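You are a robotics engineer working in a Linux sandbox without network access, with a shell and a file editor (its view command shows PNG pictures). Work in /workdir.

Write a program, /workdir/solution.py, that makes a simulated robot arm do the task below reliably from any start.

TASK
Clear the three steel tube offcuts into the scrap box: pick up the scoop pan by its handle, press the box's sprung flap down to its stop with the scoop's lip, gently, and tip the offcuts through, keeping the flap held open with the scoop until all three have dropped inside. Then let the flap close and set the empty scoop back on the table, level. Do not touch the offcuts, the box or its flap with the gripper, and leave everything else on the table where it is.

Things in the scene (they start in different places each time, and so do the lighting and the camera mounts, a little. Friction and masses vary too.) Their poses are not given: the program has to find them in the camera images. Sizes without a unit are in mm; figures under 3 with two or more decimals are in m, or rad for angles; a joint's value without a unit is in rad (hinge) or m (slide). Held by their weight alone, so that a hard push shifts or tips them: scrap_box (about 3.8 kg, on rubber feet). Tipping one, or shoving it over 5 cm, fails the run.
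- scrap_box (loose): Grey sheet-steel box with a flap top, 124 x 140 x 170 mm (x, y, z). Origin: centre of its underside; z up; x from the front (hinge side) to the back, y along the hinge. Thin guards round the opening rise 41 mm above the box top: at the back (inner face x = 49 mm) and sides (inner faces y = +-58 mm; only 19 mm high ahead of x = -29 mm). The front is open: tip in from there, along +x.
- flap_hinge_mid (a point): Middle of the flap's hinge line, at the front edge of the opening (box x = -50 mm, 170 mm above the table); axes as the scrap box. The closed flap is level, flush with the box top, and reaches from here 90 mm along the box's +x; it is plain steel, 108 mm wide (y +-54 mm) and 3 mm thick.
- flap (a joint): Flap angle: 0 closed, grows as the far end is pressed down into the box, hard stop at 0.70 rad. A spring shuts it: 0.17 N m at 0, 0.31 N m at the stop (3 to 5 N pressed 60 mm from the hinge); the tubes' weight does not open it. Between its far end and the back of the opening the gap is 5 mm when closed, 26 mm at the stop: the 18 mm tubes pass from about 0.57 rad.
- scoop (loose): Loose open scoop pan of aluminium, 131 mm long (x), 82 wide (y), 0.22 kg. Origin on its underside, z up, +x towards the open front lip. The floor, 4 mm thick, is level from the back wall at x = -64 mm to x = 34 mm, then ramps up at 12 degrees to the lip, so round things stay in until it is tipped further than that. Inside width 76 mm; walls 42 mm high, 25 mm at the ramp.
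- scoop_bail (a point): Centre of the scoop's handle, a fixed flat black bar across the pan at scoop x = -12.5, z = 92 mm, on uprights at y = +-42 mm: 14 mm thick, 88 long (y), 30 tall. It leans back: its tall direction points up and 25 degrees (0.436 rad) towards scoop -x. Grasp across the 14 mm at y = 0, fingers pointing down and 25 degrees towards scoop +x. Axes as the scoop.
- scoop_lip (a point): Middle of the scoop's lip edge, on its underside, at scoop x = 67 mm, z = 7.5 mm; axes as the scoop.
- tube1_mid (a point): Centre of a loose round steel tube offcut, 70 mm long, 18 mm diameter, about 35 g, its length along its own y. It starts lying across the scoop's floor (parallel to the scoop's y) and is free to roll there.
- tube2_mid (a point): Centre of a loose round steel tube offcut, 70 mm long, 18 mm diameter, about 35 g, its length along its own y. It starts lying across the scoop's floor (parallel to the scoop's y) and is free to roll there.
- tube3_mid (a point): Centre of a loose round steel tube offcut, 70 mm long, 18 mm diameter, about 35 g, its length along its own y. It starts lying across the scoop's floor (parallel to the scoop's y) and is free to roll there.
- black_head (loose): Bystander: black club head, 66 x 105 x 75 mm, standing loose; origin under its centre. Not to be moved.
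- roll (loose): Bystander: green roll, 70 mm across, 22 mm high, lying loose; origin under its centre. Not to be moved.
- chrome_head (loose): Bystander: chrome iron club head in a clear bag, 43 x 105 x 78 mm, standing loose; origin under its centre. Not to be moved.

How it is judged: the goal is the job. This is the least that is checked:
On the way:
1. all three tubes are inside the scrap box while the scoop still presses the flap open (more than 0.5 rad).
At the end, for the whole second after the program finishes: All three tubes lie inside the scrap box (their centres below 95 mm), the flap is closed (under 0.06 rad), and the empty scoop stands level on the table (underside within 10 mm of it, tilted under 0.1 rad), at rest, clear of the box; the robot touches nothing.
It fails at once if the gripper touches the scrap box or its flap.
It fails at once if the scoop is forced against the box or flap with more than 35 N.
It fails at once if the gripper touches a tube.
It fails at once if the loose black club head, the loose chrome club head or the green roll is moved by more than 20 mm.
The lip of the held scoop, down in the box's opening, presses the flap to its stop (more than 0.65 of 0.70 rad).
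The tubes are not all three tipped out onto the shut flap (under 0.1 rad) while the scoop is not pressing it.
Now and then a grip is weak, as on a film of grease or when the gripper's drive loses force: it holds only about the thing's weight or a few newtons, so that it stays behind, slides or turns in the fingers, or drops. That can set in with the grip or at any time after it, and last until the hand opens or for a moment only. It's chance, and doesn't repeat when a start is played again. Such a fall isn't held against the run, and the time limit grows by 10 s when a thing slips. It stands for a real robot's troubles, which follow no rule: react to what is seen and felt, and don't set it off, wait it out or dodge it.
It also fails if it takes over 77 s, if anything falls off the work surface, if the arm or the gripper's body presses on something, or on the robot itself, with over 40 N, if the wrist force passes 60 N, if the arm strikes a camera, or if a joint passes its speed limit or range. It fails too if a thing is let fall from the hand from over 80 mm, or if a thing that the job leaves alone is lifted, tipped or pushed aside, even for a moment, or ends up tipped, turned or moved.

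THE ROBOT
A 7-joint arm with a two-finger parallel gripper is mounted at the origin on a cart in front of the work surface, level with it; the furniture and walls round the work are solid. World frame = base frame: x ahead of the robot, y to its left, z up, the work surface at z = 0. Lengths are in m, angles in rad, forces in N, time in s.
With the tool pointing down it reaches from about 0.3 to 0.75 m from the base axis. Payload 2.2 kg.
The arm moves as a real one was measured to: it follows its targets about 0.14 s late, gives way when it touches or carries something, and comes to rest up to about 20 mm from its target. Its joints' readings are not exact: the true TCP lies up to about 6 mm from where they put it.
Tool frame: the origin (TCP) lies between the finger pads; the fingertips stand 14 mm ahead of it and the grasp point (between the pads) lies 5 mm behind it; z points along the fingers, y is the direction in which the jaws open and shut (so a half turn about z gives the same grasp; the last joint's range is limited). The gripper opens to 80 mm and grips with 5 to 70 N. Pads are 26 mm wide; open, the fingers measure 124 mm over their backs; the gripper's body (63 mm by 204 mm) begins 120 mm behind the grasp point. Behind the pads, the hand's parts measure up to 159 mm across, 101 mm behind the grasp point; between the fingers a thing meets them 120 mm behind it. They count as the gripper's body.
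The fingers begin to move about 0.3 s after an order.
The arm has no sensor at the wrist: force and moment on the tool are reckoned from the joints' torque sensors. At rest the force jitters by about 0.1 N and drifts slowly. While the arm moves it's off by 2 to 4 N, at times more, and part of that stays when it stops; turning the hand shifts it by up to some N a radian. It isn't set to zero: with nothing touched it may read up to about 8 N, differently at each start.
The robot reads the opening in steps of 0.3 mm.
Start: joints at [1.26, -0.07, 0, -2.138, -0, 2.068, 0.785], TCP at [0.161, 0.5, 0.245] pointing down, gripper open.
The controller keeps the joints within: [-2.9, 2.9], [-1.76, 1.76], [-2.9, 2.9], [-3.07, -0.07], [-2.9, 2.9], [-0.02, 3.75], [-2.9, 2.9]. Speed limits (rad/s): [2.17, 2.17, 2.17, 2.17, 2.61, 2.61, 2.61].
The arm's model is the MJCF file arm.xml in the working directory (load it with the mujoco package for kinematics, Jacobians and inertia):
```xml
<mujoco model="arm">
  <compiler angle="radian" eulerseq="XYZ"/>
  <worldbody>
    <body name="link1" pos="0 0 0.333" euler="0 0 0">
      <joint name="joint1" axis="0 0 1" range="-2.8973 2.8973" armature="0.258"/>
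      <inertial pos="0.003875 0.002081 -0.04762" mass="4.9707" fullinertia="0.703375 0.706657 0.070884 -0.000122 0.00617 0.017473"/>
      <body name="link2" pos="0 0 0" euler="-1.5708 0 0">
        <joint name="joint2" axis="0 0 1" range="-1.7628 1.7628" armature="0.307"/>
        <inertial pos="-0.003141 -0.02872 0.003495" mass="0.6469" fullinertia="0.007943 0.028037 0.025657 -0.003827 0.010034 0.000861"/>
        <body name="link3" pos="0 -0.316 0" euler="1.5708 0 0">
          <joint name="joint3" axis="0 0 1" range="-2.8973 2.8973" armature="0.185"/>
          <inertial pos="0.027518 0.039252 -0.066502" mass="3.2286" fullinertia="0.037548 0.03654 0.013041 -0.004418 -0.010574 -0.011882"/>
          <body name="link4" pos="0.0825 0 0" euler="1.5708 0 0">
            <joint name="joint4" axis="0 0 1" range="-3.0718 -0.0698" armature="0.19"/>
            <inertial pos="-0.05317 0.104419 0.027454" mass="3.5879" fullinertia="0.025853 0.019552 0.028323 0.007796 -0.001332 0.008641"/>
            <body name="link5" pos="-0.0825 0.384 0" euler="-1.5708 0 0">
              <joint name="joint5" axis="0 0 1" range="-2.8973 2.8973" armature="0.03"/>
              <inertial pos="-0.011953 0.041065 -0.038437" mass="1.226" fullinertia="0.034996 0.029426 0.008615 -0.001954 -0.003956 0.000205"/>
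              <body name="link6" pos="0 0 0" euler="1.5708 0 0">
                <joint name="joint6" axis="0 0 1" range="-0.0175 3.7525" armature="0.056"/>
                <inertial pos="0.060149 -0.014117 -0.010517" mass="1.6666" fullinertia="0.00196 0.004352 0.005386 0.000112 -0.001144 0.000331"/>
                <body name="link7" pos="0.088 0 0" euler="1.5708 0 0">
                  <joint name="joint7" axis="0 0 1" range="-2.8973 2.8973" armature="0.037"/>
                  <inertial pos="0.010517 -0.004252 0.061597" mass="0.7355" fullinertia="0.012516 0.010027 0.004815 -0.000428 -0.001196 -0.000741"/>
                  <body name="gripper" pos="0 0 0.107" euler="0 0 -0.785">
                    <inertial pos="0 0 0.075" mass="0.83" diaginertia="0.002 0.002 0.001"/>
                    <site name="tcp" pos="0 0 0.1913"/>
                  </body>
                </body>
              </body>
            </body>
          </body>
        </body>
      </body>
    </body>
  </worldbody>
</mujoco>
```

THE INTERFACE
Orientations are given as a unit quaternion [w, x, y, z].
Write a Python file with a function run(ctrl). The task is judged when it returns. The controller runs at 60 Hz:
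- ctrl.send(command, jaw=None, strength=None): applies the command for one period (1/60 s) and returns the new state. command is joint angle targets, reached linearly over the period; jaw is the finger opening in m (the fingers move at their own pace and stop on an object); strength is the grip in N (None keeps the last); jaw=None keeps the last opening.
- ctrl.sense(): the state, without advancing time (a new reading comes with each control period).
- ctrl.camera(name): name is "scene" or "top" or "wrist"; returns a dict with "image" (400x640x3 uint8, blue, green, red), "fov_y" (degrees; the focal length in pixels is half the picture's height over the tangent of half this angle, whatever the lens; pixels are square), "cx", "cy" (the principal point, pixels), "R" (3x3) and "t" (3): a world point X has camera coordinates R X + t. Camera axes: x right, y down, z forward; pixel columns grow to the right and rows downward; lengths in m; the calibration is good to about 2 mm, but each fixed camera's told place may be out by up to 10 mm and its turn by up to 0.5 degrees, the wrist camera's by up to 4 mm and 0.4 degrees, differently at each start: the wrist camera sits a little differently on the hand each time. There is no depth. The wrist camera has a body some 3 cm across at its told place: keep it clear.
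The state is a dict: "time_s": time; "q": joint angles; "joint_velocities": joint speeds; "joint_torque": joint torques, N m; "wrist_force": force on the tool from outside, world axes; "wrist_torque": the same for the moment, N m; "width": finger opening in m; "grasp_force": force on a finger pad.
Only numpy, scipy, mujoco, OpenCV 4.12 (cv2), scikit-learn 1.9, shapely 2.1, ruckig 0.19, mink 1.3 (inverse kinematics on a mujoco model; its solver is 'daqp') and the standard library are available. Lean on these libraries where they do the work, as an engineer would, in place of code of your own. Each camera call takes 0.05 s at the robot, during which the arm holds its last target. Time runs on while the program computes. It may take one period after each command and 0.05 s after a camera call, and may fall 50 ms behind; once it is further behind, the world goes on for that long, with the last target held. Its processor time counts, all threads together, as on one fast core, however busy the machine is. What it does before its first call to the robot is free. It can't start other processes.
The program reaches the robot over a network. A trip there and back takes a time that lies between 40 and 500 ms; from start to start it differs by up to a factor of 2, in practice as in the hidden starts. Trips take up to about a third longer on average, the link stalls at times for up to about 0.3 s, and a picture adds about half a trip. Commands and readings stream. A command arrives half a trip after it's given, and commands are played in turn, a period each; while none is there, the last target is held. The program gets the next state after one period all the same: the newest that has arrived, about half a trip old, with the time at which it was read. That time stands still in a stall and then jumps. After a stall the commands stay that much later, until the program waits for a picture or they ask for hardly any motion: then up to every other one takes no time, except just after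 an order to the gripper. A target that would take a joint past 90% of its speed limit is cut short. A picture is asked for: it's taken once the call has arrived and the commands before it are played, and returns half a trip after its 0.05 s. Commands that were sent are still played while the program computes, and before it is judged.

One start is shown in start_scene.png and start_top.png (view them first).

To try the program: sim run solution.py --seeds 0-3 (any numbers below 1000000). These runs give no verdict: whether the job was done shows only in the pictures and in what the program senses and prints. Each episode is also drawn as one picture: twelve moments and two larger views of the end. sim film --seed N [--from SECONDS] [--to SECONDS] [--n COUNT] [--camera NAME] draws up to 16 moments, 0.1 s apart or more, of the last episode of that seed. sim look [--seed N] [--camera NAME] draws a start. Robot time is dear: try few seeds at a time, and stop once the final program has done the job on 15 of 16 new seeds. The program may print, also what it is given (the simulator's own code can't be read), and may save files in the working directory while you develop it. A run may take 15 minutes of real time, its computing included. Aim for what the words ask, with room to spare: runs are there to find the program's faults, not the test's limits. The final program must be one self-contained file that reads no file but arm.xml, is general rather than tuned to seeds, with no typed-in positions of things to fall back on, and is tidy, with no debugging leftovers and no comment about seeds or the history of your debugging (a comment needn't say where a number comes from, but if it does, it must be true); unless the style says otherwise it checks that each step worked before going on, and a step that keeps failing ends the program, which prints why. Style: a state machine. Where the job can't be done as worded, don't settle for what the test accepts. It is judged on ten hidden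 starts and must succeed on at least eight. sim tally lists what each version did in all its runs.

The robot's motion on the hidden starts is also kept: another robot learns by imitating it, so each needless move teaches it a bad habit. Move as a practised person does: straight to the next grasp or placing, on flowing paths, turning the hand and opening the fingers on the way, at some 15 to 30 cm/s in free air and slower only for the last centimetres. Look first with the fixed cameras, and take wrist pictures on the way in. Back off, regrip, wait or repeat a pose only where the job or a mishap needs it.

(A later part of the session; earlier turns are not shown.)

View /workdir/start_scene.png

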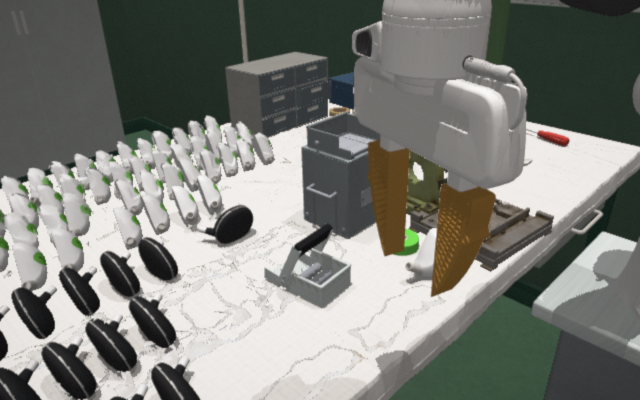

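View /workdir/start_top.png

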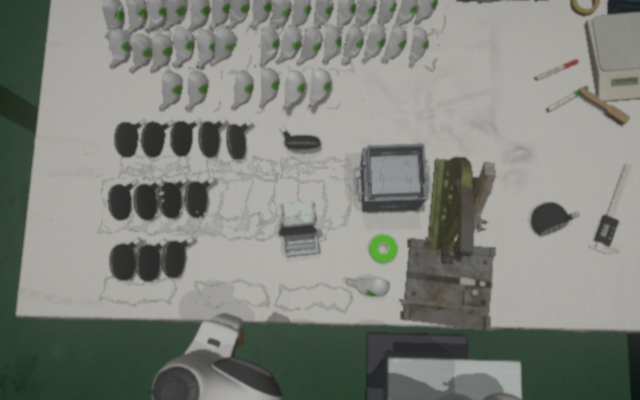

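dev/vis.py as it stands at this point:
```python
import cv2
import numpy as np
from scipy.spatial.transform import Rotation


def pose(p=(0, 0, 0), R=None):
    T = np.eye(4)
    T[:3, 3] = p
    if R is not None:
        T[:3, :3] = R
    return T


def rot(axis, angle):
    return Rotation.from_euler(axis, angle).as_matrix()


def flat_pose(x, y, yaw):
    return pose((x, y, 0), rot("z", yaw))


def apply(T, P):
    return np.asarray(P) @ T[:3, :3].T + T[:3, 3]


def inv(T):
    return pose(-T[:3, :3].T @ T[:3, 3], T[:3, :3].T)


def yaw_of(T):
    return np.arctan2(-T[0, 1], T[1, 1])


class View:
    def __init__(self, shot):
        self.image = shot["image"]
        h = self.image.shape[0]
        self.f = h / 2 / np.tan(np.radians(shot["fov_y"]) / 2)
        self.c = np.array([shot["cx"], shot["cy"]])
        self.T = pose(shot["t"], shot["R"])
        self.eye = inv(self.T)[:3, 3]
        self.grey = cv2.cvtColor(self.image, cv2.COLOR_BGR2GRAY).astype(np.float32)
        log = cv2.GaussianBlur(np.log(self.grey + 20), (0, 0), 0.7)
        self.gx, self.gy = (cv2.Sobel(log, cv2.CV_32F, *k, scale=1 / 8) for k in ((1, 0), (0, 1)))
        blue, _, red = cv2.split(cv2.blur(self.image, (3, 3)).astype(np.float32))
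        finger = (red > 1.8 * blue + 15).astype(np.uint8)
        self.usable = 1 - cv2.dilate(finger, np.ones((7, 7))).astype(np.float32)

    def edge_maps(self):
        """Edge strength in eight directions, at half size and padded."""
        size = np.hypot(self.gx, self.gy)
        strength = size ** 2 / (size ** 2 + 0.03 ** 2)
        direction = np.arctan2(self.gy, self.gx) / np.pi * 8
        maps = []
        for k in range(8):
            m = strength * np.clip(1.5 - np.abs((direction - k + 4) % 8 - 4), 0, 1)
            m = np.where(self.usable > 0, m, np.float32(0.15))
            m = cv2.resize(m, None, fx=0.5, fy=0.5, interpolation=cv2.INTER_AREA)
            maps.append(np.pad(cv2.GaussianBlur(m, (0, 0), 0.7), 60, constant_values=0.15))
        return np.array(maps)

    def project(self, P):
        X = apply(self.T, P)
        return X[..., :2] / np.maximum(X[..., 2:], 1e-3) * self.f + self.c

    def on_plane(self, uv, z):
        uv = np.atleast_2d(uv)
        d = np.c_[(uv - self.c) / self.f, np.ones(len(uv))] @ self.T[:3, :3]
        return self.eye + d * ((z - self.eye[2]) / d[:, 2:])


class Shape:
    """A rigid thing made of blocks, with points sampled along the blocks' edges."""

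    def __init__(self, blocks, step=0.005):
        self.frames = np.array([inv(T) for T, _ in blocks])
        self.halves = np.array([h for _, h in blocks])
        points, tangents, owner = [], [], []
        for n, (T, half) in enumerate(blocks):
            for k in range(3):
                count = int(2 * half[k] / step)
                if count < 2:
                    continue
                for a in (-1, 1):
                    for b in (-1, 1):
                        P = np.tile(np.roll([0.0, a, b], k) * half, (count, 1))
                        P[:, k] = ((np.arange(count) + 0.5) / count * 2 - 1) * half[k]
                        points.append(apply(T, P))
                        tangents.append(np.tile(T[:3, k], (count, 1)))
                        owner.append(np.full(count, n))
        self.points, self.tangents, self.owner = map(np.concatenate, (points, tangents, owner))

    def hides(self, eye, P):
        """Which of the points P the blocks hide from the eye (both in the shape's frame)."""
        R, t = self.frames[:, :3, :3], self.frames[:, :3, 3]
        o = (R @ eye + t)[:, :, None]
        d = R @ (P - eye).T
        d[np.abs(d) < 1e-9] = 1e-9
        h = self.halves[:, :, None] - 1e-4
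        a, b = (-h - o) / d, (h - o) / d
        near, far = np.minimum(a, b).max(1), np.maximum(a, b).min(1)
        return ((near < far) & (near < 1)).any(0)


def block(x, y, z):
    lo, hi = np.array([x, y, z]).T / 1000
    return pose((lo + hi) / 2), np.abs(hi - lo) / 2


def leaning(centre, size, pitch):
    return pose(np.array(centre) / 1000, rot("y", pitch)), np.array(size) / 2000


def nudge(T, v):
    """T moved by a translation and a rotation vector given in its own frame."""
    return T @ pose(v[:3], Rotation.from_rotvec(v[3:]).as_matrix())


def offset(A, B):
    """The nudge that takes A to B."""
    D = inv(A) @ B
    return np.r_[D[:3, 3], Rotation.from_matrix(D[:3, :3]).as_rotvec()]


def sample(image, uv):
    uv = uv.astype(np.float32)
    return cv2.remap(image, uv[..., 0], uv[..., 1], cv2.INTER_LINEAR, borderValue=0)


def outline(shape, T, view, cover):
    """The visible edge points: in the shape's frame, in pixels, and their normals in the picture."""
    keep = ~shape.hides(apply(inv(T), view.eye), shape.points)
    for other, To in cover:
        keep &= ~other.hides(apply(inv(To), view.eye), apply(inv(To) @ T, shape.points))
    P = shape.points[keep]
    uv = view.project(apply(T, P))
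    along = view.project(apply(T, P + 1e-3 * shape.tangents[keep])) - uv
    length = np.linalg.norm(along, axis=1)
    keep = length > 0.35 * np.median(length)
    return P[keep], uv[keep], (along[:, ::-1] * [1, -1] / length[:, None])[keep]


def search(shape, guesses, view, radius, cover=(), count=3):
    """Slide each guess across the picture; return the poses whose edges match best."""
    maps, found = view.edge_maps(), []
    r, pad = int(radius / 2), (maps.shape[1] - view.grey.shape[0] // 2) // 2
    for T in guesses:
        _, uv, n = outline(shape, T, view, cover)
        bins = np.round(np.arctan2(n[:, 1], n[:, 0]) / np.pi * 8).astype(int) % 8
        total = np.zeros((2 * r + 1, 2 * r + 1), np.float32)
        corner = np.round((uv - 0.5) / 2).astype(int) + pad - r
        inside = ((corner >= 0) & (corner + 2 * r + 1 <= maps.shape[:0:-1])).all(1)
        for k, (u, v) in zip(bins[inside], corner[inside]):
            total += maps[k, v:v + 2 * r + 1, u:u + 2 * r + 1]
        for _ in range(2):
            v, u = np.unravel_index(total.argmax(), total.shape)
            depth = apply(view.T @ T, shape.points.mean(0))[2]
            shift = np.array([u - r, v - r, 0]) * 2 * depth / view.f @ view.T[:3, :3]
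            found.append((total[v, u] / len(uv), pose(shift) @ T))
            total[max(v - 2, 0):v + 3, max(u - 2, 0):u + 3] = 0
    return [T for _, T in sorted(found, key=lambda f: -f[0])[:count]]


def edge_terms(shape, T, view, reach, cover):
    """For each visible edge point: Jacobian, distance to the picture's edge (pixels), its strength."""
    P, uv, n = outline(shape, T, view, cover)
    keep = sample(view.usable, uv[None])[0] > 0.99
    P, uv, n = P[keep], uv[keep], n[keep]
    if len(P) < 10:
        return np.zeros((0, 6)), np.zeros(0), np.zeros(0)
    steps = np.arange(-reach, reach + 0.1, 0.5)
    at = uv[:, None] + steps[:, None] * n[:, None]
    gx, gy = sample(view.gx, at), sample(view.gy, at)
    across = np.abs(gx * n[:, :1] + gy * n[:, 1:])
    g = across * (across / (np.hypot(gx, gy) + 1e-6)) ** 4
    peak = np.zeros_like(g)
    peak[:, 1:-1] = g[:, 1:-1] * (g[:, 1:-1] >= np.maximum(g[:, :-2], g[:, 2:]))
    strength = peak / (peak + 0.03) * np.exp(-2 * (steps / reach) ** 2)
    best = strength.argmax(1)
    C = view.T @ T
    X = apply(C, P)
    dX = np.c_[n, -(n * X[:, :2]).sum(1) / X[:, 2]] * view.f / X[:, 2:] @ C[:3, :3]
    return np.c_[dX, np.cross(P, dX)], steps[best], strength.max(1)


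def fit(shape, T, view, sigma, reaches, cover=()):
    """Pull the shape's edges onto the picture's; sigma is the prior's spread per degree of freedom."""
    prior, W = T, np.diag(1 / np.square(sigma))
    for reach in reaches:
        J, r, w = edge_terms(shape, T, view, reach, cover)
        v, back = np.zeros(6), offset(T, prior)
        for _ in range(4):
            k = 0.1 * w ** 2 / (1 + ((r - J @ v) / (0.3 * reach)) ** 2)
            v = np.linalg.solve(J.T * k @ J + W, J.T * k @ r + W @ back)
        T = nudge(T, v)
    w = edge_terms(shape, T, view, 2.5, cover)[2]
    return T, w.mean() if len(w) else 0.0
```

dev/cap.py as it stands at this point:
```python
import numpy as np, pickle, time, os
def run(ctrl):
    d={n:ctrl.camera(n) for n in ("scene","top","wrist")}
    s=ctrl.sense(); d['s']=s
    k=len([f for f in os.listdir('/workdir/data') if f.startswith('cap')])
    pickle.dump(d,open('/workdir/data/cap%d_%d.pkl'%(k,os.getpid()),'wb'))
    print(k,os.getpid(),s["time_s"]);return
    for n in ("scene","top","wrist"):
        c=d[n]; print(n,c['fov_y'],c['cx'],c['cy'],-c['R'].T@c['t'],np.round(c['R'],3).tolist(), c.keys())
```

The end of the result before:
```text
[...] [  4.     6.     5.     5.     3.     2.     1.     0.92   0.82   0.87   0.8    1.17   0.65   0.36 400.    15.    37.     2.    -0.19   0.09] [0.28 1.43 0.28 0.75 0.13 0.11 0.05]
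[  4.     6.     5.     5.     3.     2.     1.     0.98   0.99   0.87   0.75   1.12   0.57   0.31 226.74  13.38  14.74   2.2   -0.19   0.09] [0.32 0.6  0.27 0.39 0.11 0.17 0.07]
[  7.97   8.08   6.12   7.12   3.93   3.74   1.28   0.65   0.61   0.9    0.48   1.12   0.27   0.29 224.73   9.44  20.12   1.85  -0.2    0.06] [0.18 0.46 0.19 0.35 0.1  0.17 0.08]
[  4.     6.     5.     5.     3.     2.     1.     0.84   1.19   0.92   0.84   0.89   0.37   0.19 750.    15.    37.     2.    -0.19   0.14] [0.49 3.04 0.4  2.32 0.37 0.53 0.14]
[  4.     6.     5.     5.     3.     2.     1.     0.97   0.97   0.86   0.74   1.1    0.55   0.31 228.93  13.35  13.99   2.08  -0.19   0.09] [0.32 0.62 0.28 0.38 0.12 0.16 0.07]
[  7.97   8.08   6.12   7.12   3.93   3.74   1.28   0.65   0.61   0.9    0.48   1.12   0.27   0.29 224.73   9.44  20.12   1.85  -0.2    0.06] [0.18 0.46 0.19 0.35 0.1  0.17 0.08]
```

```bash
cd /workdir; cat > solution.py <<'E'
"""Tip three tube offcuts from a scoop through the sprung flap of a scrap box.

A state machine (see Job) drives an arm with feed-forward and integral correction (see Arm). Things are
found by matching edge models to the pictures: roughly in the fixed cameras, finely in the wrist camera.
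Poses are 4x4 matrices; lengths are in metres unless a name or comment says otherwise.
"""
from collections import Counter, deque

import cv2
import mink
import mujoco
import numpy as np
import ruckig
from scipy.interpolate import BSpline
from scipy.spatial.transform import Rotation

DT = 1 / 60


# ---------------------------------------------------------------- poses

def pose(p=(0, 0, 0), R=None):
    T = np.eye(4)
    T[:3, 3] = p
    if R is not None:
        T[:3, :3] = R
    return T


def rot(axis, angle):
    return Rotation.from_euler(axis, angle).as_matrix()


def flat_pose(x, y, yaw, z=0.0):
    return pose((x, y, z), rot("z", yaw))


def inv(T):
    return pose(-T[:3, :3].T @ T[:3, 3], T[:3, :3].T)


def apply(T, P):
    return np.asarray(P) @ T[:3, :3].T + T[:3, 3]


def yaw_of(T):
    return np.arctan2(-T[0, 1], T[1, 1])


def levelled(T):
    return flat_pose(T[0, 3], T[1, 3], yaw_of(T), T[2, 3])


def nudge(T, v):
    """T moved by a translation and a rotation vector given in its own frame."""
    return T @ pose(v[:3], Rotation.from_rotvec(v[3:]).as_matrix())


def offset(A, B):
    """The nudge that takes A to B."""
    D = inv(A) @ B
    return np.r_[D[:3, 3], Rotation.from_matrix(D[:3, :3]).as_rotvec()]


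def spline(points):
    """A smooth curve on [0, 1] from the first point to the last, drawn towards the others."""
    k = min(3, len(points) - 1)
    knots = np.r_[np.zeros(k), np.linspace(0, 1, len(points) - k + 1), np.ones(k)]
    return BSpline(knots, np.array(points, float), k)


def curve(*poses):
    """A spline of poses."""
    track = spline([offset(poses[0], T) for T in poses])
    return lambda u: nudge(poses[0], track(u))


# ---------------------------------------------------------------- the things

class Shape:
    """A rigid thing made of blocks, with points sampled along the blocks' edges."""

    def __init__(self, blocks, step):
        self.frames = np.array([inv(T) for T, _ in blocks])
        self.halves = np.array([half for _, half in blocks])
        points, tangents = [], []
        for T, half in blocks:
            for k in range(3):
                count = int(2 * half[k] / step)
                if count < 2:
                    continue
                for a, b in ((-1, -1), (-1, 1), (1, -1), (1, 1)):
                    P = np.tile(np.roll([0.0, a, b], k) * half, (count, 1))
                    P[:, k] = ((np.arange(count) + 0.5) / count * 2 - 1) * half[k]
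                    points.append(apply(T, P))
                    tangents.append(np.tile(T[:3, k], (count, 1)))
        self.points, self.tangents = np.concatenate(points), np.concatenate(tangents)

    def hides(self, eye, P):
        """Which of the points P the blocks hide from the eye (both in the shape's frame)."""
        R, t = self.frames[:, :3, :3], self.frames[:, :3, 3]
        o = (R @ eye + t)[:, :, None]
        d = R @ (P - eye).T
        d[np.abs(d) < 1e-9] = 1e-9
        h = self.halves[:, :, None] - 1e-4
        a, b = (-h - o) / d, (h - o) / d
        near, far = np.minimum(a, b).max(1), np.maximum(a, b).min(1)
        return ((near < far) & (near < 1)).any(0)


def block(x, y, z):
    """A block from its extents in mm."""
    lo, hi = np.array([x, y, z]).T / 1000
    return pose((lo + hi) / 2), np.abs(hi - lo) / 2


def pitched(centre, size, pitch):
    """A block from its centre and size in mm, turned about y."""
    return pose(np.array(centre) / 1000, rot("y", pitch)), np.array(size) / 2000


BAR_LEAN = 0.436
BAR = np.array([-0.0125, 0, 0.092])
LIP = np.array([0.067, 0, 0.0075])
HEEL = np.array([0.034, 0, 0])  # where the scoop's underside bends up towards the lip
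HINGE = np.array([-0.05, 0, 0.17])
FLAP_STOP = 0.70
SCOOP_WEIGHT, TUBES_WEIGHT = 2.2, 1.0

BOX_BLOCKS = ([block((-62, 62), (-70, 70), (0, 170)), block((49, 52), (-61, 61), (170, 211))]
              + [block((-29, 49), (s * 58, s * 61), (170, 211)) for s in (-1, 1)]
              + [block((-50, -29), (s * 58, s * 61), (170, 189)) for s in (-1, 1)])
BOX = Shape(BOX_BLOCKS + [block((-46, 40), (-54, 54), (168, 170.3))], 0.007)
OPEN_BOX = Shape(BOX_BLOCKS, 0.006)
SCOOP = Shape([pitched(BAR * 1000, (14, 86, 30), -BAR_LEAN), pitched((50.1, 0, 5.7), (33.8, 76, 4), -0.21),
               block((-64, -61), (-41, 41), (0, 42))]
              + [block((-61, 34), (s * 38, s * 41), (0, 42)) for s in (-1, 1)]
              + [block((34, 67), (s * 38, s * 41), (4, 25)) for s in (-1, 1)], 0.004)

# The tool in the scoop's frame. The bar is taken deep in the fingers, which spares the arm's reach.
GRASP = pose(BAR, rot("y", -BAR_LEAN) @ [[0, 1, 0], [1, 0, 0], [0, 0, -1]]) @ pose((0, 0, 0.015))
STAND_OFF = pose((0, 0, -0.075))
JAW_OPEN, GRIP = 0.05, 65.0


def at_hinge(past, above, tilt):
    """The scoop in the box's frame: heel `past` the hinge, underside `above` it, nose down by `tilt`."""
    return pose(HINGE, rot("y", tilt)) @ pose(np.array([past, 0, above]) - HEEL)


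def hinge_coordinates(S):
    """The inverse of at_hinge."""
    past, _, above = HEEL - apply(inv(S), HINGE)
    return np.array([past, above, np.arctan2(-S[2, 0], S[0, 0])])


def flap_contact(S):
    """For the scoop at S in the box's frame: the flap's angle, and how far from the hinge it is pressed."""
    x, _, z = (apply(S, [HEEL, LIP]) - HINGE).T
    angles = np.where(x > 0.005, np.arctan2(-z, x), -1.0)
    k = angles.argmax()
    return angles[k], np.hypot(x[k], z[k])


def flap_normal(angle):
    return np.array([np.sin(angle), 0, np.cos(angle)])


# ---------------------------------------------------------------- vision

class View:
    """One picture with its calibration."""
    PAD = 60

    def __init__(self, shot):
        self.image = shot["image"]
        self.f = self.image.shape[0] / 2 / np.tan(np.radians(shot["fov_y"]) / 2)
        self.c = np.array([shot["cx"], shot["cy"]])
        self.T = pose(shot["t"], shot["R"])
        self.eye = inv(self.T)[:3, 3]
        self.grey = cv2.cvtColor(self.image, cv2.COLOR_BGR2GRAY).astype(np.float32)
        log = cv2.GaussianBlur(np.log(self.grey + 20), (0, 0), 0.7)
        self.gx, self.gy = (cv2.Sobel(log, cv2.CV_32F, *k, scale=1 / 8) for k in ((1, 0), (0, 1)))
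        blue, _, red = cv2.split(cv2.blur(self.image, (3, 3)).astype(np.float32))
        fingers = (red > 1.8 * blue + 15).astype(np.uint8)
        self.usable = 1 - cv2.dilate(fingers, np.ones((7, 7))).astype(np.float32)
        self.edges = self._edge_maps()

    def _edge_maps(self):
        """Edge strength in eight directions, at half size and padded; hidden parts get a middling value."""
        size, direction = cv2.cartToPolar(self.gx, self.gy)
        strength = size ** 2 / (size ** 2 + 0.03 ** 2)
        sector = (direction * (128 / np.pi)).astype(np.uint8)
        maps = []
        for k in range(8):
            share = np.clip(1.5 - np.abs((np.arange(256) / 16 - k + 4) % 8 - 4), 0, 1).astype(np.float32)
            m = (strength * cv2.LUT(sector, share) - 0.15) * self.usable + 0.15
            m = cv2.resize(m, None, fx=0.5, fy=0.5, interpolation=cv2.INTER_AREA)
            maps.append(np.pad(cv2.GaussianBlur(m, (0, 0), 0.7), self.PAD, constant_values=0.15))
        return np.array(maps)

    def project(self, P):
        X = apply(self.T, P)
        return X[..., :2] / np.maximum(X[..., 2:], 1e-3) * self.f + self.c

    def on_plane(self, uv, z):
        d = np.c_[(uv - self.c) / self.f, np.ones(len(uv))] @ self.T[:3, :3]
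        return self.eye + d * ((z - self.eye[2]) / d[:, 2:])


def sample(image, uv):
    uv = uv.astype(np.float32)
    return cv2.remap(image, uv[..., 0], uv[..., 1], cv2.INTER_LINEAR, borderValue=0)


def outline(shape, T, view, cover):
    """The visible edge points: in the shape's frame, in pixels, and their normals in the picture."""
    keep = ~shape.hides(apply(inv(T), view.eye), shape.points)
    for other, To in cover:
        keep[keep] = ~other.hides(apply(inv(To), view.eye), apply(inv(To) @ T, shape.points[keep]))
    P = shape.points[keep]
    uv = view.project(apply(T, P))
    along = view.project(apply(T, P + 1e-3 * shape.tangents[keep])) - uv
    length = np.linalg.norm(along, axis=1) + 1e-9
    keep = length > 0.35 * np.median(length)
    return P[keep], uv[keep], (along[:, ::-1] * [1, -1] / length[:, None])[keep]


def search(shape, guesses, view, radius, cover, count):
    """Slide each guess up to `radius` pixels across the picture; return the poses that match best."""
    r, found = radius // 2, []
    for T in guesses:
        _, uv, n = outline(shape, T, view, cover)
        bins = np.round(np.arctan2(n[:, 1], n[:, 0]) / np.pi * 8).astype(int) % 8
        corner = np.round((uv - 0.5) / 2).astype(int) + view.PAD - r
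        inside = ((corner >= 0) & (corner + 2 * r + 1 <= view.edges.shape[:0:-1])).all(1)
        total = np.zeros((2 * r + 1, 2 * r + 1), np.float32)
        for k, (u, v) in zip(bins[inside], corner[inside]):
            total += view.edges[k, v:v + 2 * r + 1, u:u + 2 * r + 1]
        depth = apply(view.T @ T, shape.points.mean(0))[2]
        for _ in range(2):
            v, u = np.unravel_index(total.argmax(), total.shape)
            shift = np.array([u - r, v - r, 0]) * 2 * depth / view.f @ view.T[:3, :3]
            found.append((total[v, u] / len(uv), pose(shift) @ T))
            total[max(v - 2, 0):v + 3, max(u - 2, 0):u + 3] = 0
    return [T for _, T in sorted(found, key=lambda f: -f[0])[:count]]


def edge_terms(shape, T, view, reach, cover):
    """For each visible edge point: Jacobian, distance to the picture's edge (pixels), and its strength."""
    P, uv, n = outline(shape, T, view, cover)
    keep = sample(view.usable, uv[None])[0] > 0.99
    P, uv, n = P[keep], uv[keep], n[keep]
    if len(P) < 30:
        return np.zeros((1, 6)), np.zeros(1), np.zeros(1)
    steps = np.arange(-reach, reach + 0.1, 0.5)
    at = uv[:, None] + steps[:, None] * n[:, None]
    gx, gy = sample(view.gx, at), sample(view.gy, at)
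    across = np.abs(gx * n[:, :1] + gy * n[:, 1:])
    g = across * (across / (np.hypot(gx, gy) + 1e-6)) ** 4
    peak = np.zeros_like(g)
    peak[:, 1:-1] = g[:, 1:-1] * (g[:, 1:-1] >= np.maximum(g[:, :-2], g[:, 2:]))
    strength = peak / (peak + 0.03) * np.exp(-2 * (steps / reach) ** 2)
    C = view.T @ T
    X = apply(C, P)
    dX = np.c_[n, -(n * X[:, :2]).sum(1) / X[:, 2]] * view.f / X[:, 2:] @ C[:3, :3]
    return np.c_[dX, np.cross(P, dX)], steps[strength.argmax(1)], strength.max(1)


def locate(shape, prior, spread, view, radius, variants=((0, 0, 0, 0, 0, 0),), about=np.eye(4), cover=()):
    """The shape's pose in a picture, and how well its edges match (0 to 1).

    `spread` is the prior's uncertainty and `variants` are nudges to start from, both in the frame `about`.
    """
    A = inv(about)
    adjoint = np.kron(np.eye(2), A[:3, :3])
    adjoint[:3, 3:] = np.cross(A[:3, 3], A[:3, :3].T).T
    W = adjoint.T / np.square(spread) @ adjoint
    results = []
    for T in search(shape, [nudge(prior @ about, v) @ A for v in variants], view, radius, cover, 3):
        for reach in (5, 4, 3, 2.5, 2.5):
            J, r, w = edge_terms(shape, T, view, reach, cover)
            v, back = np.zeros(6), offset(T, prior)
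            for _ in range(4):
                k = 0.1 * w ** 2 / (1 + ((r - J @ v) / (0.3 * reach)) ** 2)
                v = np.linalg.solve(J.T * k @ J + W, J.T * k @ r + W @ back)
            T = nudge(T, v)
        results.append((T, edge_terms(shape, T, view, 2.5, cover)[2].mean()))
    return max(results, key=lambda result: result[1])


def yaws(*angles):
    return [(0, 0, 0, 0, 0, a) for a in angles]


def in_both(shape, guess, top, scene):
    """Refine a standing thing in both fixed cameras; their errors are averaged."""
    A, match_a = locate(shape, guess, (0.02, 0.02, 0.0005, 0.002, 0.002, 0.1), top, 6)
    B, match_b = locate(shape, A, (0.02, 0.02, 0.003, 0.005, 0.005, 0.03), scene, 20)
    middle = nudge(A, offset(A, B) / 2)
    return flat_pose(*middle[:2, 3], yaw_of(middle)), (match_a + match_b) / 2


def find_box(top, scene):
    """Match a pale flap in a dark surround over the whole workspace, as seen at the box's height."""
    cell = 0.003
    xs, ys = np.arange(0.2, 0.9, cell), np.arange(-0.6, 0.7, cell)
    X, Y = np.meshgrid(xs, ys, indexing="ij")
    plan = sample(top.grey, top.project(np.dstack([X, Y, np.full_like(X, HINGE[2])])))
    U, V = np.mgrid[-32:33, -32:33] * cell
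    found = []
    for yaw in np.radians(np.arange(-44, 45, 4)):
        x, y = np.cos(yaw) * U + np.sin(yaw) * V, np.cos(yaw) * V - np.sin(yaw) * U
        template = np.ones(U.shape, np.float32)
        template[(x > -0.085) & (x < 0.062) & (abs(y) < 0.07)] = 0.3
        template[(x > -0.05) & (x < 0.04) & (abs(y) < 0.054)] = 0.85
        match = cv2.matchTemplate(plan, template, cv2.TM_CCOEFF_NORMED)
        i, j = np.unravel_index(match.argmax(), match.shape)
        found.append((match[i, j], xs[i + 32], ys[j + 32], yaw))
    return in_both(BOX, flat_pose(*max(found)[1:]), top, scene)


def find_scoop(top, scene):
    """Try every black streak of the handle's size within reach as the scoop; keep the best match."""
    count, labels, stats, _ = cv2.connectedComponentsWithStats(
        (top.grey < 0.3 * np.median(top.grey)).astype(np.uint8))
    found = [(None, 0.0)]
    for label in range(1, count):
        if not 80 < stats[label, cv2.CC_STAT_AREA] < 800:
            continue
        P = top.on_plane(np.argwhere(labels == label)[:, ::-1], BAR[2])[:, :2]
        variances, axes = np.linalg.eigh(np.cov(P.T))
        width, length = np.sqrt(12 * variances)
        centre = P.mean(0)
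        if width < 0.03 and 0.06 < length < 0.11 and 0.3 < np.linalg.norm(centre) < 0.85:
            yaw = np.arctan2(axes[1, 0], axes[0, 0])
            for turn in (0, np.pi):
                found.append(in_both(SCOOP, flat_pose(*centre, yaw + turn) @ pose((-BAR[0], 0, 0)), top, scene))
    return max(found, key=lambda result: result[1])


# ---------------------------------------------------------------- the arm

class Slip(Exception):
    """The grip has weakened or the scoop has left the fingers."""


class Abort(Exception):
    """The job cannot go on."""


class Arm:
    """Follows tool paths, making up for the arm's lag, friction and give."""
    # An approximate model of the arm's servo: springs and dampers at the joints and at the flange.
    STIFFNESS = np.array([40, 30, 50, 25, 35, 25, 10.0])
    DAMPING = np.array([6, 6, 5, 5, 3, 2.5, 1.0])
    FRICTION = np.array([0.7, 0.7, 0.7, 0.6, 0.9, 0.4, 0.25])
    FLANGE_STIFFNESS = np.repeat([260.0, 13.0], 3)
    FLANGE_DAMPING = np.repeat([20.0, 2.0], 3)
    FLANGE = -0.1913
    TRIM_RATE, TRIM_LIMIT = 2.5, 0.12

    def __init__(self, ctrl):
        self.ctrl = ctrl
        self.model = mujoco.MjModel.from_xml_path("arm.xml")
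        self.data = mujoco.MjData(self.model)
        self.config = mink.Configuration(self.model)
        self.reach = mink.FrameTask("tcp", "site", position_cost=1.0, orientation_cost=0.3)
        self.posture = mink.PostureTask(self.model, cost=[0, 0, 0.01, 0, 0, 0, 0], gain=0.02)
        self.posture.set_target(np.zeros(7))
        self.limits = [mink.ConfigurationLimit(self.model, min_distance_from_limits=0.05)]
        self.state = ctrl.sense()
        self.q = np.array(self.state["q"])
        self.velocity, self.trim, self.drag = np.zeros(7), np.zeros(7), np.zeros(7)
        self.recent = deque([self.q], maxlen=30)
        self.forces = deque([self.state["wrist_force"]], maxlen=6)
        self.grips = deque(maxlen=4)
        self.jaw = None
        self.load = np.zeros(3)  # the force expected on the scoop, world axes
        self.trimming = True
        self.watch_grip = False

    def fk(self, q):
        self.data.qpos[:] = q
        mujoco.mj_kinematics(self.model, self.data)
        return pose(self.data.site_xpos[0], self.data.site_xmat[0].reshape(3, 3))

    def ik(self, T, q, iterations=2):
        self.config.update(q)
        self.reach.set_target(mink.SE3.from_matrix(T))
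        for _ in range(iterations):
            v = mink.solve_ik(self.config, [self.reach, self.posture], 1.0, "daqp", 1e-5, limits=self.limits)
            self.config.integrate_inplace(v / max(1.0, np.abs(v).max() / 0.2), 1.0)
        return self.config.q

    @property
    def target(self):
        return self.fk(self.q)

    @property
    def tool(self):
        return self.fk(self.state["q"])

    @property
    def force(self):
        return np.mean(self.forces, axis=0)

    @property
    def empty_handed(self):
        return self.state["width"] < 0.006

    def jacobian(self, q, along):
        """The Jacobian of a point on the tool's axis."""
        point = apply(self.fk(q), (0, 0, along))
        mujoco.mj_comPos(self.model, self.data)
        J = np.zeros((6, 7))
        mujoco.mj_jac(self.model, self.data, J[:3], J[3:], point, self.model.site_bodyid[0])
        return J

    def step(self, q):
        """One control period towards the joint angles q."""
        self.velocity, self.q = (q - self.q) / DT, q
        self.recent.append(q)
        if self.trimming:
            # Readings come late by an unknown time, so the error is taken from the nearest recent target.
            errors = np.array(self.recent) - self.state["q"]
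            error = errors[np.linalg.norm(errors, axis=1).argmin()]
            self.trim = np.clip(self.trim + self.TRIM_RATE * DT * error, -self.TRIM_LIMIT, self.TRIM_LIMIT)
        self.drag += (np.sign(self.velocity) - self.drag) * np.minimum(np.abs(self.velocity) * DT / 0.004, 0.3)
        J = self.jacobian(q, self.FLANGE)
        torque = (self.DAMPING * self.velocity + J.T * self.FLANGE_DAMPING @ J @ self.velocity
                  + self.FRICTION * self.drag - self.jacobian(q, 0.07)[:3].T @ self.load)
        lead = np.linalg.solve(np.diag(self.STIFFNESS) + J.T * self.FLANGE_STIFFNESS @ J, torque)
        self.state = self.ctrl.send(np.clip(q + lead + self.trim, *self.model.jnt_range.T), self.jaw, GRIP)
        self.forces.append(self.state["wrist_force"])
        self.grips.append(self.state["grasp_force"])
        if self.watch_grip and (self.empty_handed or max(self.grips) < 0.4 * GRIP):
            self.watch_grip = False
            raise Slip

    def hold(self, seconds, until=lambda: False):
        for _ in range(round(seconds / DT)):
            self.step(self.q)
            if until():
                return True
        return False

    def brake(self):
        velocity = self.velocity
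        for share in np.linspace(0.9, 0, 8):
            self.step(self.q + share * velocity * DT)

    def follow(self, path, speed, acceleration=0.7, each=lambda left: False):
        """Move the tool along path(0..1). `each` is told the seconds left; a true answer stops the move."""
        us = np.linspace(0, 1, 60)
        poses = np.array([path(u) for u in us])
        turns = Rotation.from_matrix(poses[:-1, :3, :3].transpose(0, 2, 1) @ poses[1:, :3, :3]).magnitude()
        steps = np.hypot(np.linalg.norm(np.diff(poses[:, :3, 3], axis=0), axis=1), 0.22 * turns)
        lengths = np.r_[0, np.cumsum(steps + 1e-7)]
        request, timing = ruckig.InputParameter(1), ruckig.Trajectory(1)
        request.target_position = [lengths[-1]]
        request.max_velocity, request.max_acceleration, request.max_jerk = [speed], [acceleration], [3.0]
        ruckig.Ruckig(1).calculate(request, timing)
        for t in np.arange(DT, timing.duration + DT, DT):
            u = np.interp(timing.at_time(min(t, timing.duration))[0][0], lengths, us)
            self.step(self.ik(path(u), self.q))
            if each(timing.duration - t):
                return True
        return False

    def move(self, poses, speed, **options):
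        return self.follow(curve(self.target, *poses), speed, **options)

    def view(self, camera):
        shot = self.ctrl.camera(camera)
        self.state = self.ctrl.sense()
        return View(shot)


# ---------------------------------------------------------------- the job

class Job:
    """Each state is a method that returns the next state, or None when the job is over."""
    BEFORE_BOX = (-0.05, 0.04, -0.04)  # hinge coordinates of the waypoint from which the box is viewed
    MATCH = 0.25
    FORCE_LIMIT = 22.0

    def __init__(self, ctrl):
        self.arm = Arm(ctrl)
        self.box = self.scoop = None
        self.grasp = GRASP  # the tool in the scoop's frame, as last seen
        self.bare_force = np.zeros(3)
        self.tipped = self.emptied = False
        self.tries = Counter()

    def run(self):
        state = self.survey
        while state:
            print(f"{self.arm.state['time_s']:5.1f} s  {state.__name__}")
            try:
                state = state()
            except Slip:
                state = self.slipped

    def attempt(self, what, limit):
        self.tries[what] += 1
        if self.tries[what] > limit:
            raise Abort(f"could not {what} in {limit} tries")

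    @property
    def weight(self):
        return np.array([0, 0, -SCOOP_WEIGHT - (0 if self.tipped else TUBES_WEIGHT)])

    def scoop_in_box(self, tool):
        return inv(self.box) @ tool @ inv(self.grasp)

    def tool_at(self, coordinates):
        return self.box @ at_hinge(*coordinates) @ self.grasp

    def hinge_path(self, *waypoints):
        """A path in hinge coordinates; what the start has besides these fades out early on."""
        start = self.arm.target
        track = spline([hinge_coordinates(self.scoop_in_box(start)), *waypoints])
        rest = offset(self.tool_at(track(0)), start)
        return lambda u: nudge(self.tool_at(track(u)), rest * max(0.0, 1 - u / 0.35) ** 2)

    def route(self, tool):
        """Waypoints that keep the scoop clear of the box, from the tool's side towards the scoop's place."""
        near, home = inv(self.box) @ tool, inv(self.box) @ self.scoop @ self.grasp
        near[1, 3], home[2, 3] = home[1, 3], near[2, 3]
        return [self.box @ near, self.box @ home]

    def see_grasp(self, view):
        """Measure how the scoop lies in the fingers; the jaws leave it free only in their own plane."""
        tool = self.arm.tool
        variants = [(0, 0, z, 0, a, 0) for z, a in ((0, 0), (0.012, 0), (-0.012, 0), (0, 0.1), (0, -0.1))]
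        S, match = locate(SCOOP, tool @ inv(self.grasp), (0.01, 0.003, 0.01, 0.005, 0.05, 0.005),
                          view, 20, variants, about=GRASP)
        print("   grasp", np.round(offset(GRASP, inv(S) @ tool) * 1000, 1), round(match, 2))  #D
        if match > self.MATCH:
            self.grasp = inv(S) @ tool
        return match > self.MATCH

    def survey(self):
        self.attempt("find the scoop and the box", 5)
        top, scene = self.arm.view("top"), self.arm.view("scene")
        box, box_match = find_box(top, scene)
        scoop, scoop_match = find_scoop(top, scene)
        print("   ", box[:2, 3], yaw_of(box), box_match, scoop[:2, 3], yaw_of(scoop), scoop_match)  #D
        if min(box_match, scoop_match) < self.MATCH:
            return self.survey
        self.box, self.scoop = box, scoop
        return self.approach

    def approach(self):
        self.arm.jaw = JAW_OPEN
        hover = self.scoop @ GRASP @ STAND_OFF
        self.arm.move([hover @ pose((0, 0, -0.06)), hover], 0.3)
        return self.sight_scoop

    def sight_scoop(self):
        scoop, match = locate(SCOOP, self.scoop, (0.02, 0.02, 0.004, 0.01, 0.01, 0.1),
                              self.arm.view("wrist"), 44, yaws(-0.04, 0, 0.04))
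        print("   scoop", np.round(offset(self.scoop, scoop) * 1000, 1), round(match, 2))  #D
        if match < self.MATCH:
            return self.survey
        self.scoop = levelled(scoop)
        return self.grip

    def grip(self):
        self.attempt("get a firm grip on the handle", 5)
        arm, goal = self.arm, self.scoop @ GRASP

        def close_on_arrival(left):
            if left < 0.15:
                arm.jaw = 0.0

        depth = min(offset(goal, arm.target)[2], 0)
        arm.move([goal @ pose((0, 0, depth / 2)), goal], 0.15, each=close_on_arrival)
        arm.hold(0.25)
        arm.trimming = False
        firm = arm.hold(1.5, until=lambda: min(arm.grips) > 0.7 * GRIP)
        arm.trimming = True
        if not (firm and 0.008 < arm.state["width"] < 0.018):
            return self.let_go
        self.grasp = GRASP
        return self.carry

    def carry(self):
        arm, goal = self.arm, self.tool_at(self.BEFORE_BOX)
        arm.watch_grip, arm.load = True, self.weight
        arm.move([*reversed(self.route(goal)), goal], 0.27, acceleration=0.6)
        return self.sight_box

    def sight_box(self):
        arm = self.arm
        view = arm.view("wrist")
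        self.see_grasp(view)
        box, match = locate(BOX, self.box, (0.02, 0.02, 0.004, 0.01, 0.01, 0.05), view, 40,
                            yaws(-0.025, 0.025), cover=[(SCOOP, arm.tool @ inv(self.grasp))])
        print("   box", np.round(offset(self.box, box) * 1000, 1), round(match, 2))  #D
        self.box = levelled(box)
        return self.tip

    def steepest_tilt(self):
        """The tilt at which the lip alone bears on the open flap, or as near to it as the arm reaches."""
        q = self.arm.q
        for tilt in np.radians(np.arange(44, 56.1, 1)):
            q = self.arm.ik(self.tool_at(self.pressed(tilt)), q, 25 if q is self.arm.q else 5)
            if q[3] > -0.8:
                break
        return tilt

    @staticmethod
    def pressed(tilt):
        """Hinge coordinates at which the scoop, at this tilt, has the flap at its stop."""
        slope = np.tan(tilt - FLAP_STOP)
        past = max(0.025, 0.005 / slope)
        return past, max(past * slope, (past + LIP[0] - HEEL[0]) * slope - LIP[2]), tilt

    def contact_force(self):
        return self.arm.force - self.bare_force

    def expect_flap(self, left=None):
        """Feed the flap spring's force forward; true if the force felt is more than is gentle."""
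        angle, lever = flap_contact(self.scoop_in_box(self.arm.target))
        spring = np.interp(angle, (0, 0.1, FLAP_STOP), (0, 0.19, 0.31)) / max(lever, 0.045)
        self.arm.load = self.weight + spring * self.box[:3, :3] @ flap_normal(angle)
        return np.linalg.norm(self.contact_force()) > self.FORCE_LIMIT

    def tip(self):
        arm = self.arm
        end = self.pressed(self.steepest_tilt())
        print("   end", end, np.degrees(end[2]))  #D
        self.bare_force = arm.force
        path = self.hinge_path((0.02, 0.03, -0.04), (0.042, 0.004, -0.02), (0.042, 0.003, 0.2),
                               (0.034, 0.005, 0.55), end)
        arm.follow(path, 0.16, each=self.expect_flap)
        self.tipped = True
        return self.press

    def press(self):
        arm = self.arm
        normal = self.box[:3, :3] @ flap_normal(FLAP_STOP)
        arm.hold(0.5)
        arm.trimming = False
        for _ in range(60):
            arm.load = arm.load + normal * 8 * DT
            arm.step(arm.q)
        arm.hold(0.6)
        view = arm.view("wrist")
        self.see_grasp(view)
        box, match = locate(OPEN_BOX, self.box, (0.005, 0.005, 0.005, 0.01, 0.01, 0.01), view, 12,
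                            cover=[(SCOOP, arm.tool @ inv(self.grasp))])
        print("   box", np.round(offset(self.box, box) * 1000, 1), round(match, 2), flap_contact(inv(box) @ arm.tool @ inv(self.grasp)))  #D
        return self.withdraw

    def withdraw(self):
        arm = self.arm
        arm.trimming = True
        past, above, tilt = hinge_coordinates(self.scoop_in_box(arm.target))
        path = self.hinge_path((past - 0.004, above + 0.012, 0.7 * tilt), (0.005, 0.035, 0.15 * tilt), self.BEFORE_BOX)
        arm.follow(path, 0.22, each=lambda left: self.expect_flap() and False)
        return self.inspect

    def inspect(self):
        self.see_grasp(self.arm.view("wrist"))
        self.emptied = True
        return self.set_down

    def set_down(self):
        arm, goal = self.arm, self.scoop @ self.grasp
        arm.move([*self.route(arm.target), goal], 0.27)
        arm.trimming, arm.watch_grip, arm.load = False, False, np.array([0, 0, 1.0])
        arm.hold(0.3)
        return self.let_go

    def let_go(self):
        arm = self.arm
        arm.jaw, arm.load = JAW_OPEN, np.zeros(3)
        arm.hold(1.5, until=lambda: arm.state["width"] > 0.025)
        arm.trimming = True
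        arm.move([arm.target @ STAND_OFF], 0.2)
        return None if self.emptied else self.sight_scoop

    def slipped(self):
        self.arm.hold(1.5)
        self.arm.view("wrist")
        raise Abort("slip")


def run(ctrl):
    try:
        Job(ctrl).run()
    except Abort as reason:
        print("Stopped:", reason)
E
cat > dev/wrap.py <<'E'

_run=run
def run(ctrl):
    import pickle,os,time
    rec={'log':[],'shots':[],'out':[]}
    class C:
        def sense(s): return ctrl.sense()
        def camera(s,n):
            c=ctrl.camera(n); rec['shots'].append((n,c,ctrl.sense(),len(rec['log']),J[0].cur,J[0].box,J[0].scoop,J[0].grasp)); return c
        def send(s,q,jaw=None,strength=None):
            st=ctrl.send(q,jaw,strength); j=J[0]; a=j.arm
            rec['log'].append(dict(st,cmd=q.copy(),ref=a.q.copy(),trim=a.trim.copy(),load=a.load.copy(),state=j.cur,box=j.box,grasp=j.grasp,scoop=j.scoop)); return st
    J=[]; init=Job.__init__
    def i2(s,c): J.append(s); s.cur=''; init(s,c)
    Job.__init__=i2
    import builtins
    def pr(*a):
        if len(a)==1 and ' s  ' in a[0]: J[0].cur=a[0].split()[2]
        builtins.print(*a)
    globals()['print']=pr
    try: _run(C())
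    finally:
        n='/workdir/data/r%d.pkl'%len([f for f in os.listdir('/workdir/data') if f[0]=='r']); pickle.dump(rec,open(n,'wb')); builtins.print(n)
E
cat > go.sh <<'E'
cd /workdir; cat solution.py dev/wrap.py $2 > dev/cur.py; for s in $1; do sim run dev/cur.py --seeds $s-$s; done
E
cat > dev/t4.py <<'E'
import sys,time,glob,pickle; sys.path.insert(0,'.')
import solution as s, numpy as np
np.set_printoptions(precision=3,suppress=True)
o=s.in_both
def ib(*a):
    r=o(*a); print('    ',r[0][:2,3],round(s.yaw_of(r[0]),2),round(r[1],2)); return r
s.in_both=ib
for f in sorted(glob.glob('data/cap*')):
    D=pickle.load(open(f,'rb')); t=time.process_time(); top,sc=s.View(D['top']),s.View(D['scene']); t1=time.process_time()
    s.find_box(top,sc); s.find_scoop(top,sc); print(f,t1-t,time.process_time()-t)
E
OMP_NUM_THREADS=1 OPENBLAS_NUM_THREADS=1 python dev/t4.py
```

```text
     [0.602 0.147] -0.21 0.57
     [0.497 0.425] -2.87 0.34
     [0.519 0.429] 0.25 0.44
data/cap0_1007.pkl 0.023173427999999996 0.12447350599999996
     [0.587 0.211] 0.26 0.56
     [0.431 0.412] -3.12 0.27
     [0.465 0.412] -0.02 0.39
data/cap1_1044.pkl 0.02589221900000005 0.12301953700000001
     [0.577 0.159] -0.16 0.51
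     [0.474 0.437] 2.87 0.35
     [0.497 0.43 ] -0.24 0.46
data/cap2_1058.pkl 0.015406825000000013 0.112340102
     [0.571 0.143] 0.07 0.6
     [0.668 0.377] 2.99 0.24
     [0.695 0.374] -0.14 0.29
     [0.628 0.378] 3.07 0.27
     [0.662 0.394] -0.1 0.29
     [0.425 0.403] 2.95 0.36
     [0.45  0.399] -0.18 0.47
     [0.082 0.416] 2.54 0.1
     [0.112 0.402] -0.59 0.1
data/cap3_1072.pkl 0.013405374999999942 0.2186786329999999
     [0.621 0.168] -0.19 0.6
     [0.472 0.402] 2.96 0.33
     [0.495 0.4  ] -0.17 0.47
data/cap4_1086.pkl 0.012844295999999922 0.11704342499999987
     [0.621 0.185] -0.08 0.62
     [0.423 0.405] 2.86 0.36
     [0.452 0.397] -0.28 0.46
data/cap5_1100.pkl 0.012033984000000109 0.11521598599999994
     [0.606 0.151] -0.02 0.61
data/cap6_1114.pkl 0.012455708000000065 0.07171872900000009
     [0.596 0.198] -0.1 0.57
     [0.455 0.432] -2.77 0.28
     [0.463 0.435] 0.37 0.44
data/cap7_1128.pkl 0.011103772999999872 0.1097942719999998
```

```bash
cd /workdir; python - <<'E'
s=open('solution.py').read()
a=s.index('def find_scoop'); b=s.index('# ---------------------------------------------------------------- the arm')
s=s[:a]+'''def black_streaks(top):
    """Centre and heading of every dark patch within reach that has the handle's size."""
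    streaks = []
    for level in np.median(top.grey) * np.array([0.3, 0.38, 0.46, 0.54]):
        _, labels, stats, _ = cv2.connectedComponentsWithStats((top.grey < level).astype(np.uint8))
        for label, (u, v, w, h, area) in enumerate(stats):
            if not 80 < area < 800:
                continue
            P = top.on_plane(np.argwhere(labels[v:v + h, u:u + w] == label)[:, ::-1] + (u, v), BAR[2])[:, :2]
            variances, axes = np.linalg.eigh(np.cov(P.T))
            width, length = np.sqrt(12 * np.abs(variances))
            centre = P.mean(0)
            new = all(np.linalg.norm(centre - other) > 0.008 for other, _ in streaks)
            if new and width < 0.028 and 0.065 < length < 0.105 and 0.3 < np.linalg.norm(centre) < 0.8:
                streaks.append((centre, np.arctan2(axes[1, 0], axes[0, 0])))
    return streaks


def find_scoop(top, scene):
    """Try each black streak as the handle, either way round, and keep the best match."""
    found = [in_both(SCOOP, flat_pose(*centre, yaw + turn) @ pose((-BAR[0], 0, 0)), top, scene)
             for centre, yaw in black_streaks(top) for turn in (0, np.pi)]
    return max(found, key=lambda result: result[1], default=(None, 0.0))


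'''+s[b:]
open('solution.py','w').write(s)
E
OMP_NUM_THREADS=1 OPENBLAS_NUM_THREADS=1 python dev/t4.py; bash go.sh 1
```

```text
     [0.602 0.147] -0.21 0.57
     [0.497 0.425] -2.87 0.34
     [0.519 0.429] 0.25 0.44
     [0.348 0.055] 3.05 0.29
     [0.362 0.054] -0.1 0.3
     [0.593 0.074] -1.74 0.23
     [0.593 0.087] 1.43 0.26
data/cap0_1007.pkl 0.027260229999999996 0.20716542800000004
     [0.587 0.211] 0.26 0.56
     [0.431 0.412] -3.12 0.27
     [0.465 0.412] -0.02 0.39
     [0.311 0.043] 3.06 0.27
     [0.316 0.076] -0.1 0.3
data/cap1_1044.pkl 0.02489458999999994 0.16392450999999997
     [0.577 0.159] -0.16 0.51
     [0.474 0.437] 2.87 0.35
     [0.497 0.43 ] -0.24 0.46
     [0.325 0.069] 3.05 0.28
     [0.34 0.06] -0.09 0.28
data/cap2_1058.pkl 0.016410256000000012 0.156724757
     [0.571 0.143] 0.07 0.6
     [0.668 0.377] 2.99 0.24
     [0.695 0.374] -0.14 0.29
     [0.628 0.378] 3.07 0.27
     [0.662 0.394] -0.1 0.29
     [0.425 0.403] 2.95 0.36
     [0.45  0.399] -0.18 0.47
     [0.082 0.416] 2.54 0.1
     [0.112 0.402] -0.59 0.1
     [0.316 0.022] 3.07 0.3
     [0.337 0.031] -0.09 0.32
     [0.321 0.061] 3.05 0.28
     [0.347 0.043] -0.07 0.33
data/cap3_1072.pkl 0.015396995999999996 0.30957796700000006
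     [0.621 0.168] -0.19 0.6
     [0.472 0.402] 2.96 0.33
     [0.495 0.4  ] -0.17 0.47
     [ 0.506 -0.04 ] -1.95 0.23
     [ 0.56  -0.023] 1.19 0.27
     [0.313 0.058] 3.04 0.27
     [0.306 0.066] -0.11 0.3
     [0.083 0.64 ] -3.1 0.11
     [0.114 0.632] 0.02 0.08
data/cap4_1086.pkl 0.01355633299999992 0.21238636
     [0.621 0.185] -0.08 0.62
     [0.423 0.405] 2.86 0.36
     [0.452 0.397] -0.28 0.46
     [ 0.554 -0.062] -1.94 0.24
     [ 0.57  -0.036] 1.19 0.24
     [0.327 0.019] 3.05 0.25
     [0.345 0.034] -0.1 0.32
     [0.617 0.247] -1.74 0.26
     [0.631 0.281] 1.44 0.23
data/cap5_1100.pkl 0.014014643999999965 0.22863940400000016
     [0.606 0.151] -0.02 0.61
     [0.52  0.414] 3.1 0.34
     [0.544 0.414] -0.04 0.44
     [0.323 0.039] 3.07 0.25
     [0.339 0.033] -0.09 0.28
     [ 0.519 -0.052] -1.93 0.22
     [ 0.573 -0.025] 1.21 0.25
     [0.324 0.076] 3.04 0.3
     [0.324 0.076] -0.08 0.33
data/cap6_1114.pkl 0.011864784999999989 0.22237250600000014
     [0.596 0.198] -0.1 0.57
     [0.455 0.432] -2.77 0.28
     [0.463 0.435] 0.37 0.44
     [0.352 0.072] 3.06 0.34
     [0.36  0.053] -0.07 0.28
data/cap7_1128.pkl 0.012231505000000142 0.15212268900000003
seed 1: ran (18.32 s, 0.17 s of it while the program computed)
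  peaks (forces smoothed over 0.04 s; joint_speed as a share of its limit): {'wrist_N': 17.88, 'joint_speed': 0.94}
  printed:
      0.0 s  survey
        [0.58741609 0.21112907] 0.25848304267919564 0.5526759206253695 [0.46556733 0.41214727] -0.01689529335551186 0.38753135997538013
      0.3 s  approach
      2.2 s  sight_scoop
       scoop [  7.3 -12.7   1.2   0.2   1.9  30.2] 0.42
      2.4 s  grip
      4.1 s  carry
      6.2 s  sight_box
       grasp [ 6.1  1.8  1.6 -0.7 31.  -0.4] 0.39
       box [  4.2 -20.9   2.5  -1.5  -0.8 -12.2] 0.61
      6.4 s  tip
       end (np.float64(0.028669523229473033), np.float64(0.005), np.float64(0.8726646259971648)) 50.0
      8.8 s  press
       grasp [ 4.6  1.8  5.7 -0.3 22.8 -0.5] 0.38
       box [-2.1  0.2 -0.2 -2.  -0.5  0.7] 0.52 (np.float64(0.6307363347637265), np.float64(0.060893492760033655))
     11.0 s  withdraw
     12.8 s  inspect
       grasp [ 3.1  5.5  2.5 -0.6 49.1 -0.1] 0.45
     13.0 s  set_down
     15.4 s  let_go
    /workdir/data/r0.pkl
seed 1 drawn, picture: /workdir/pics/film_10_1.png
1 run
```

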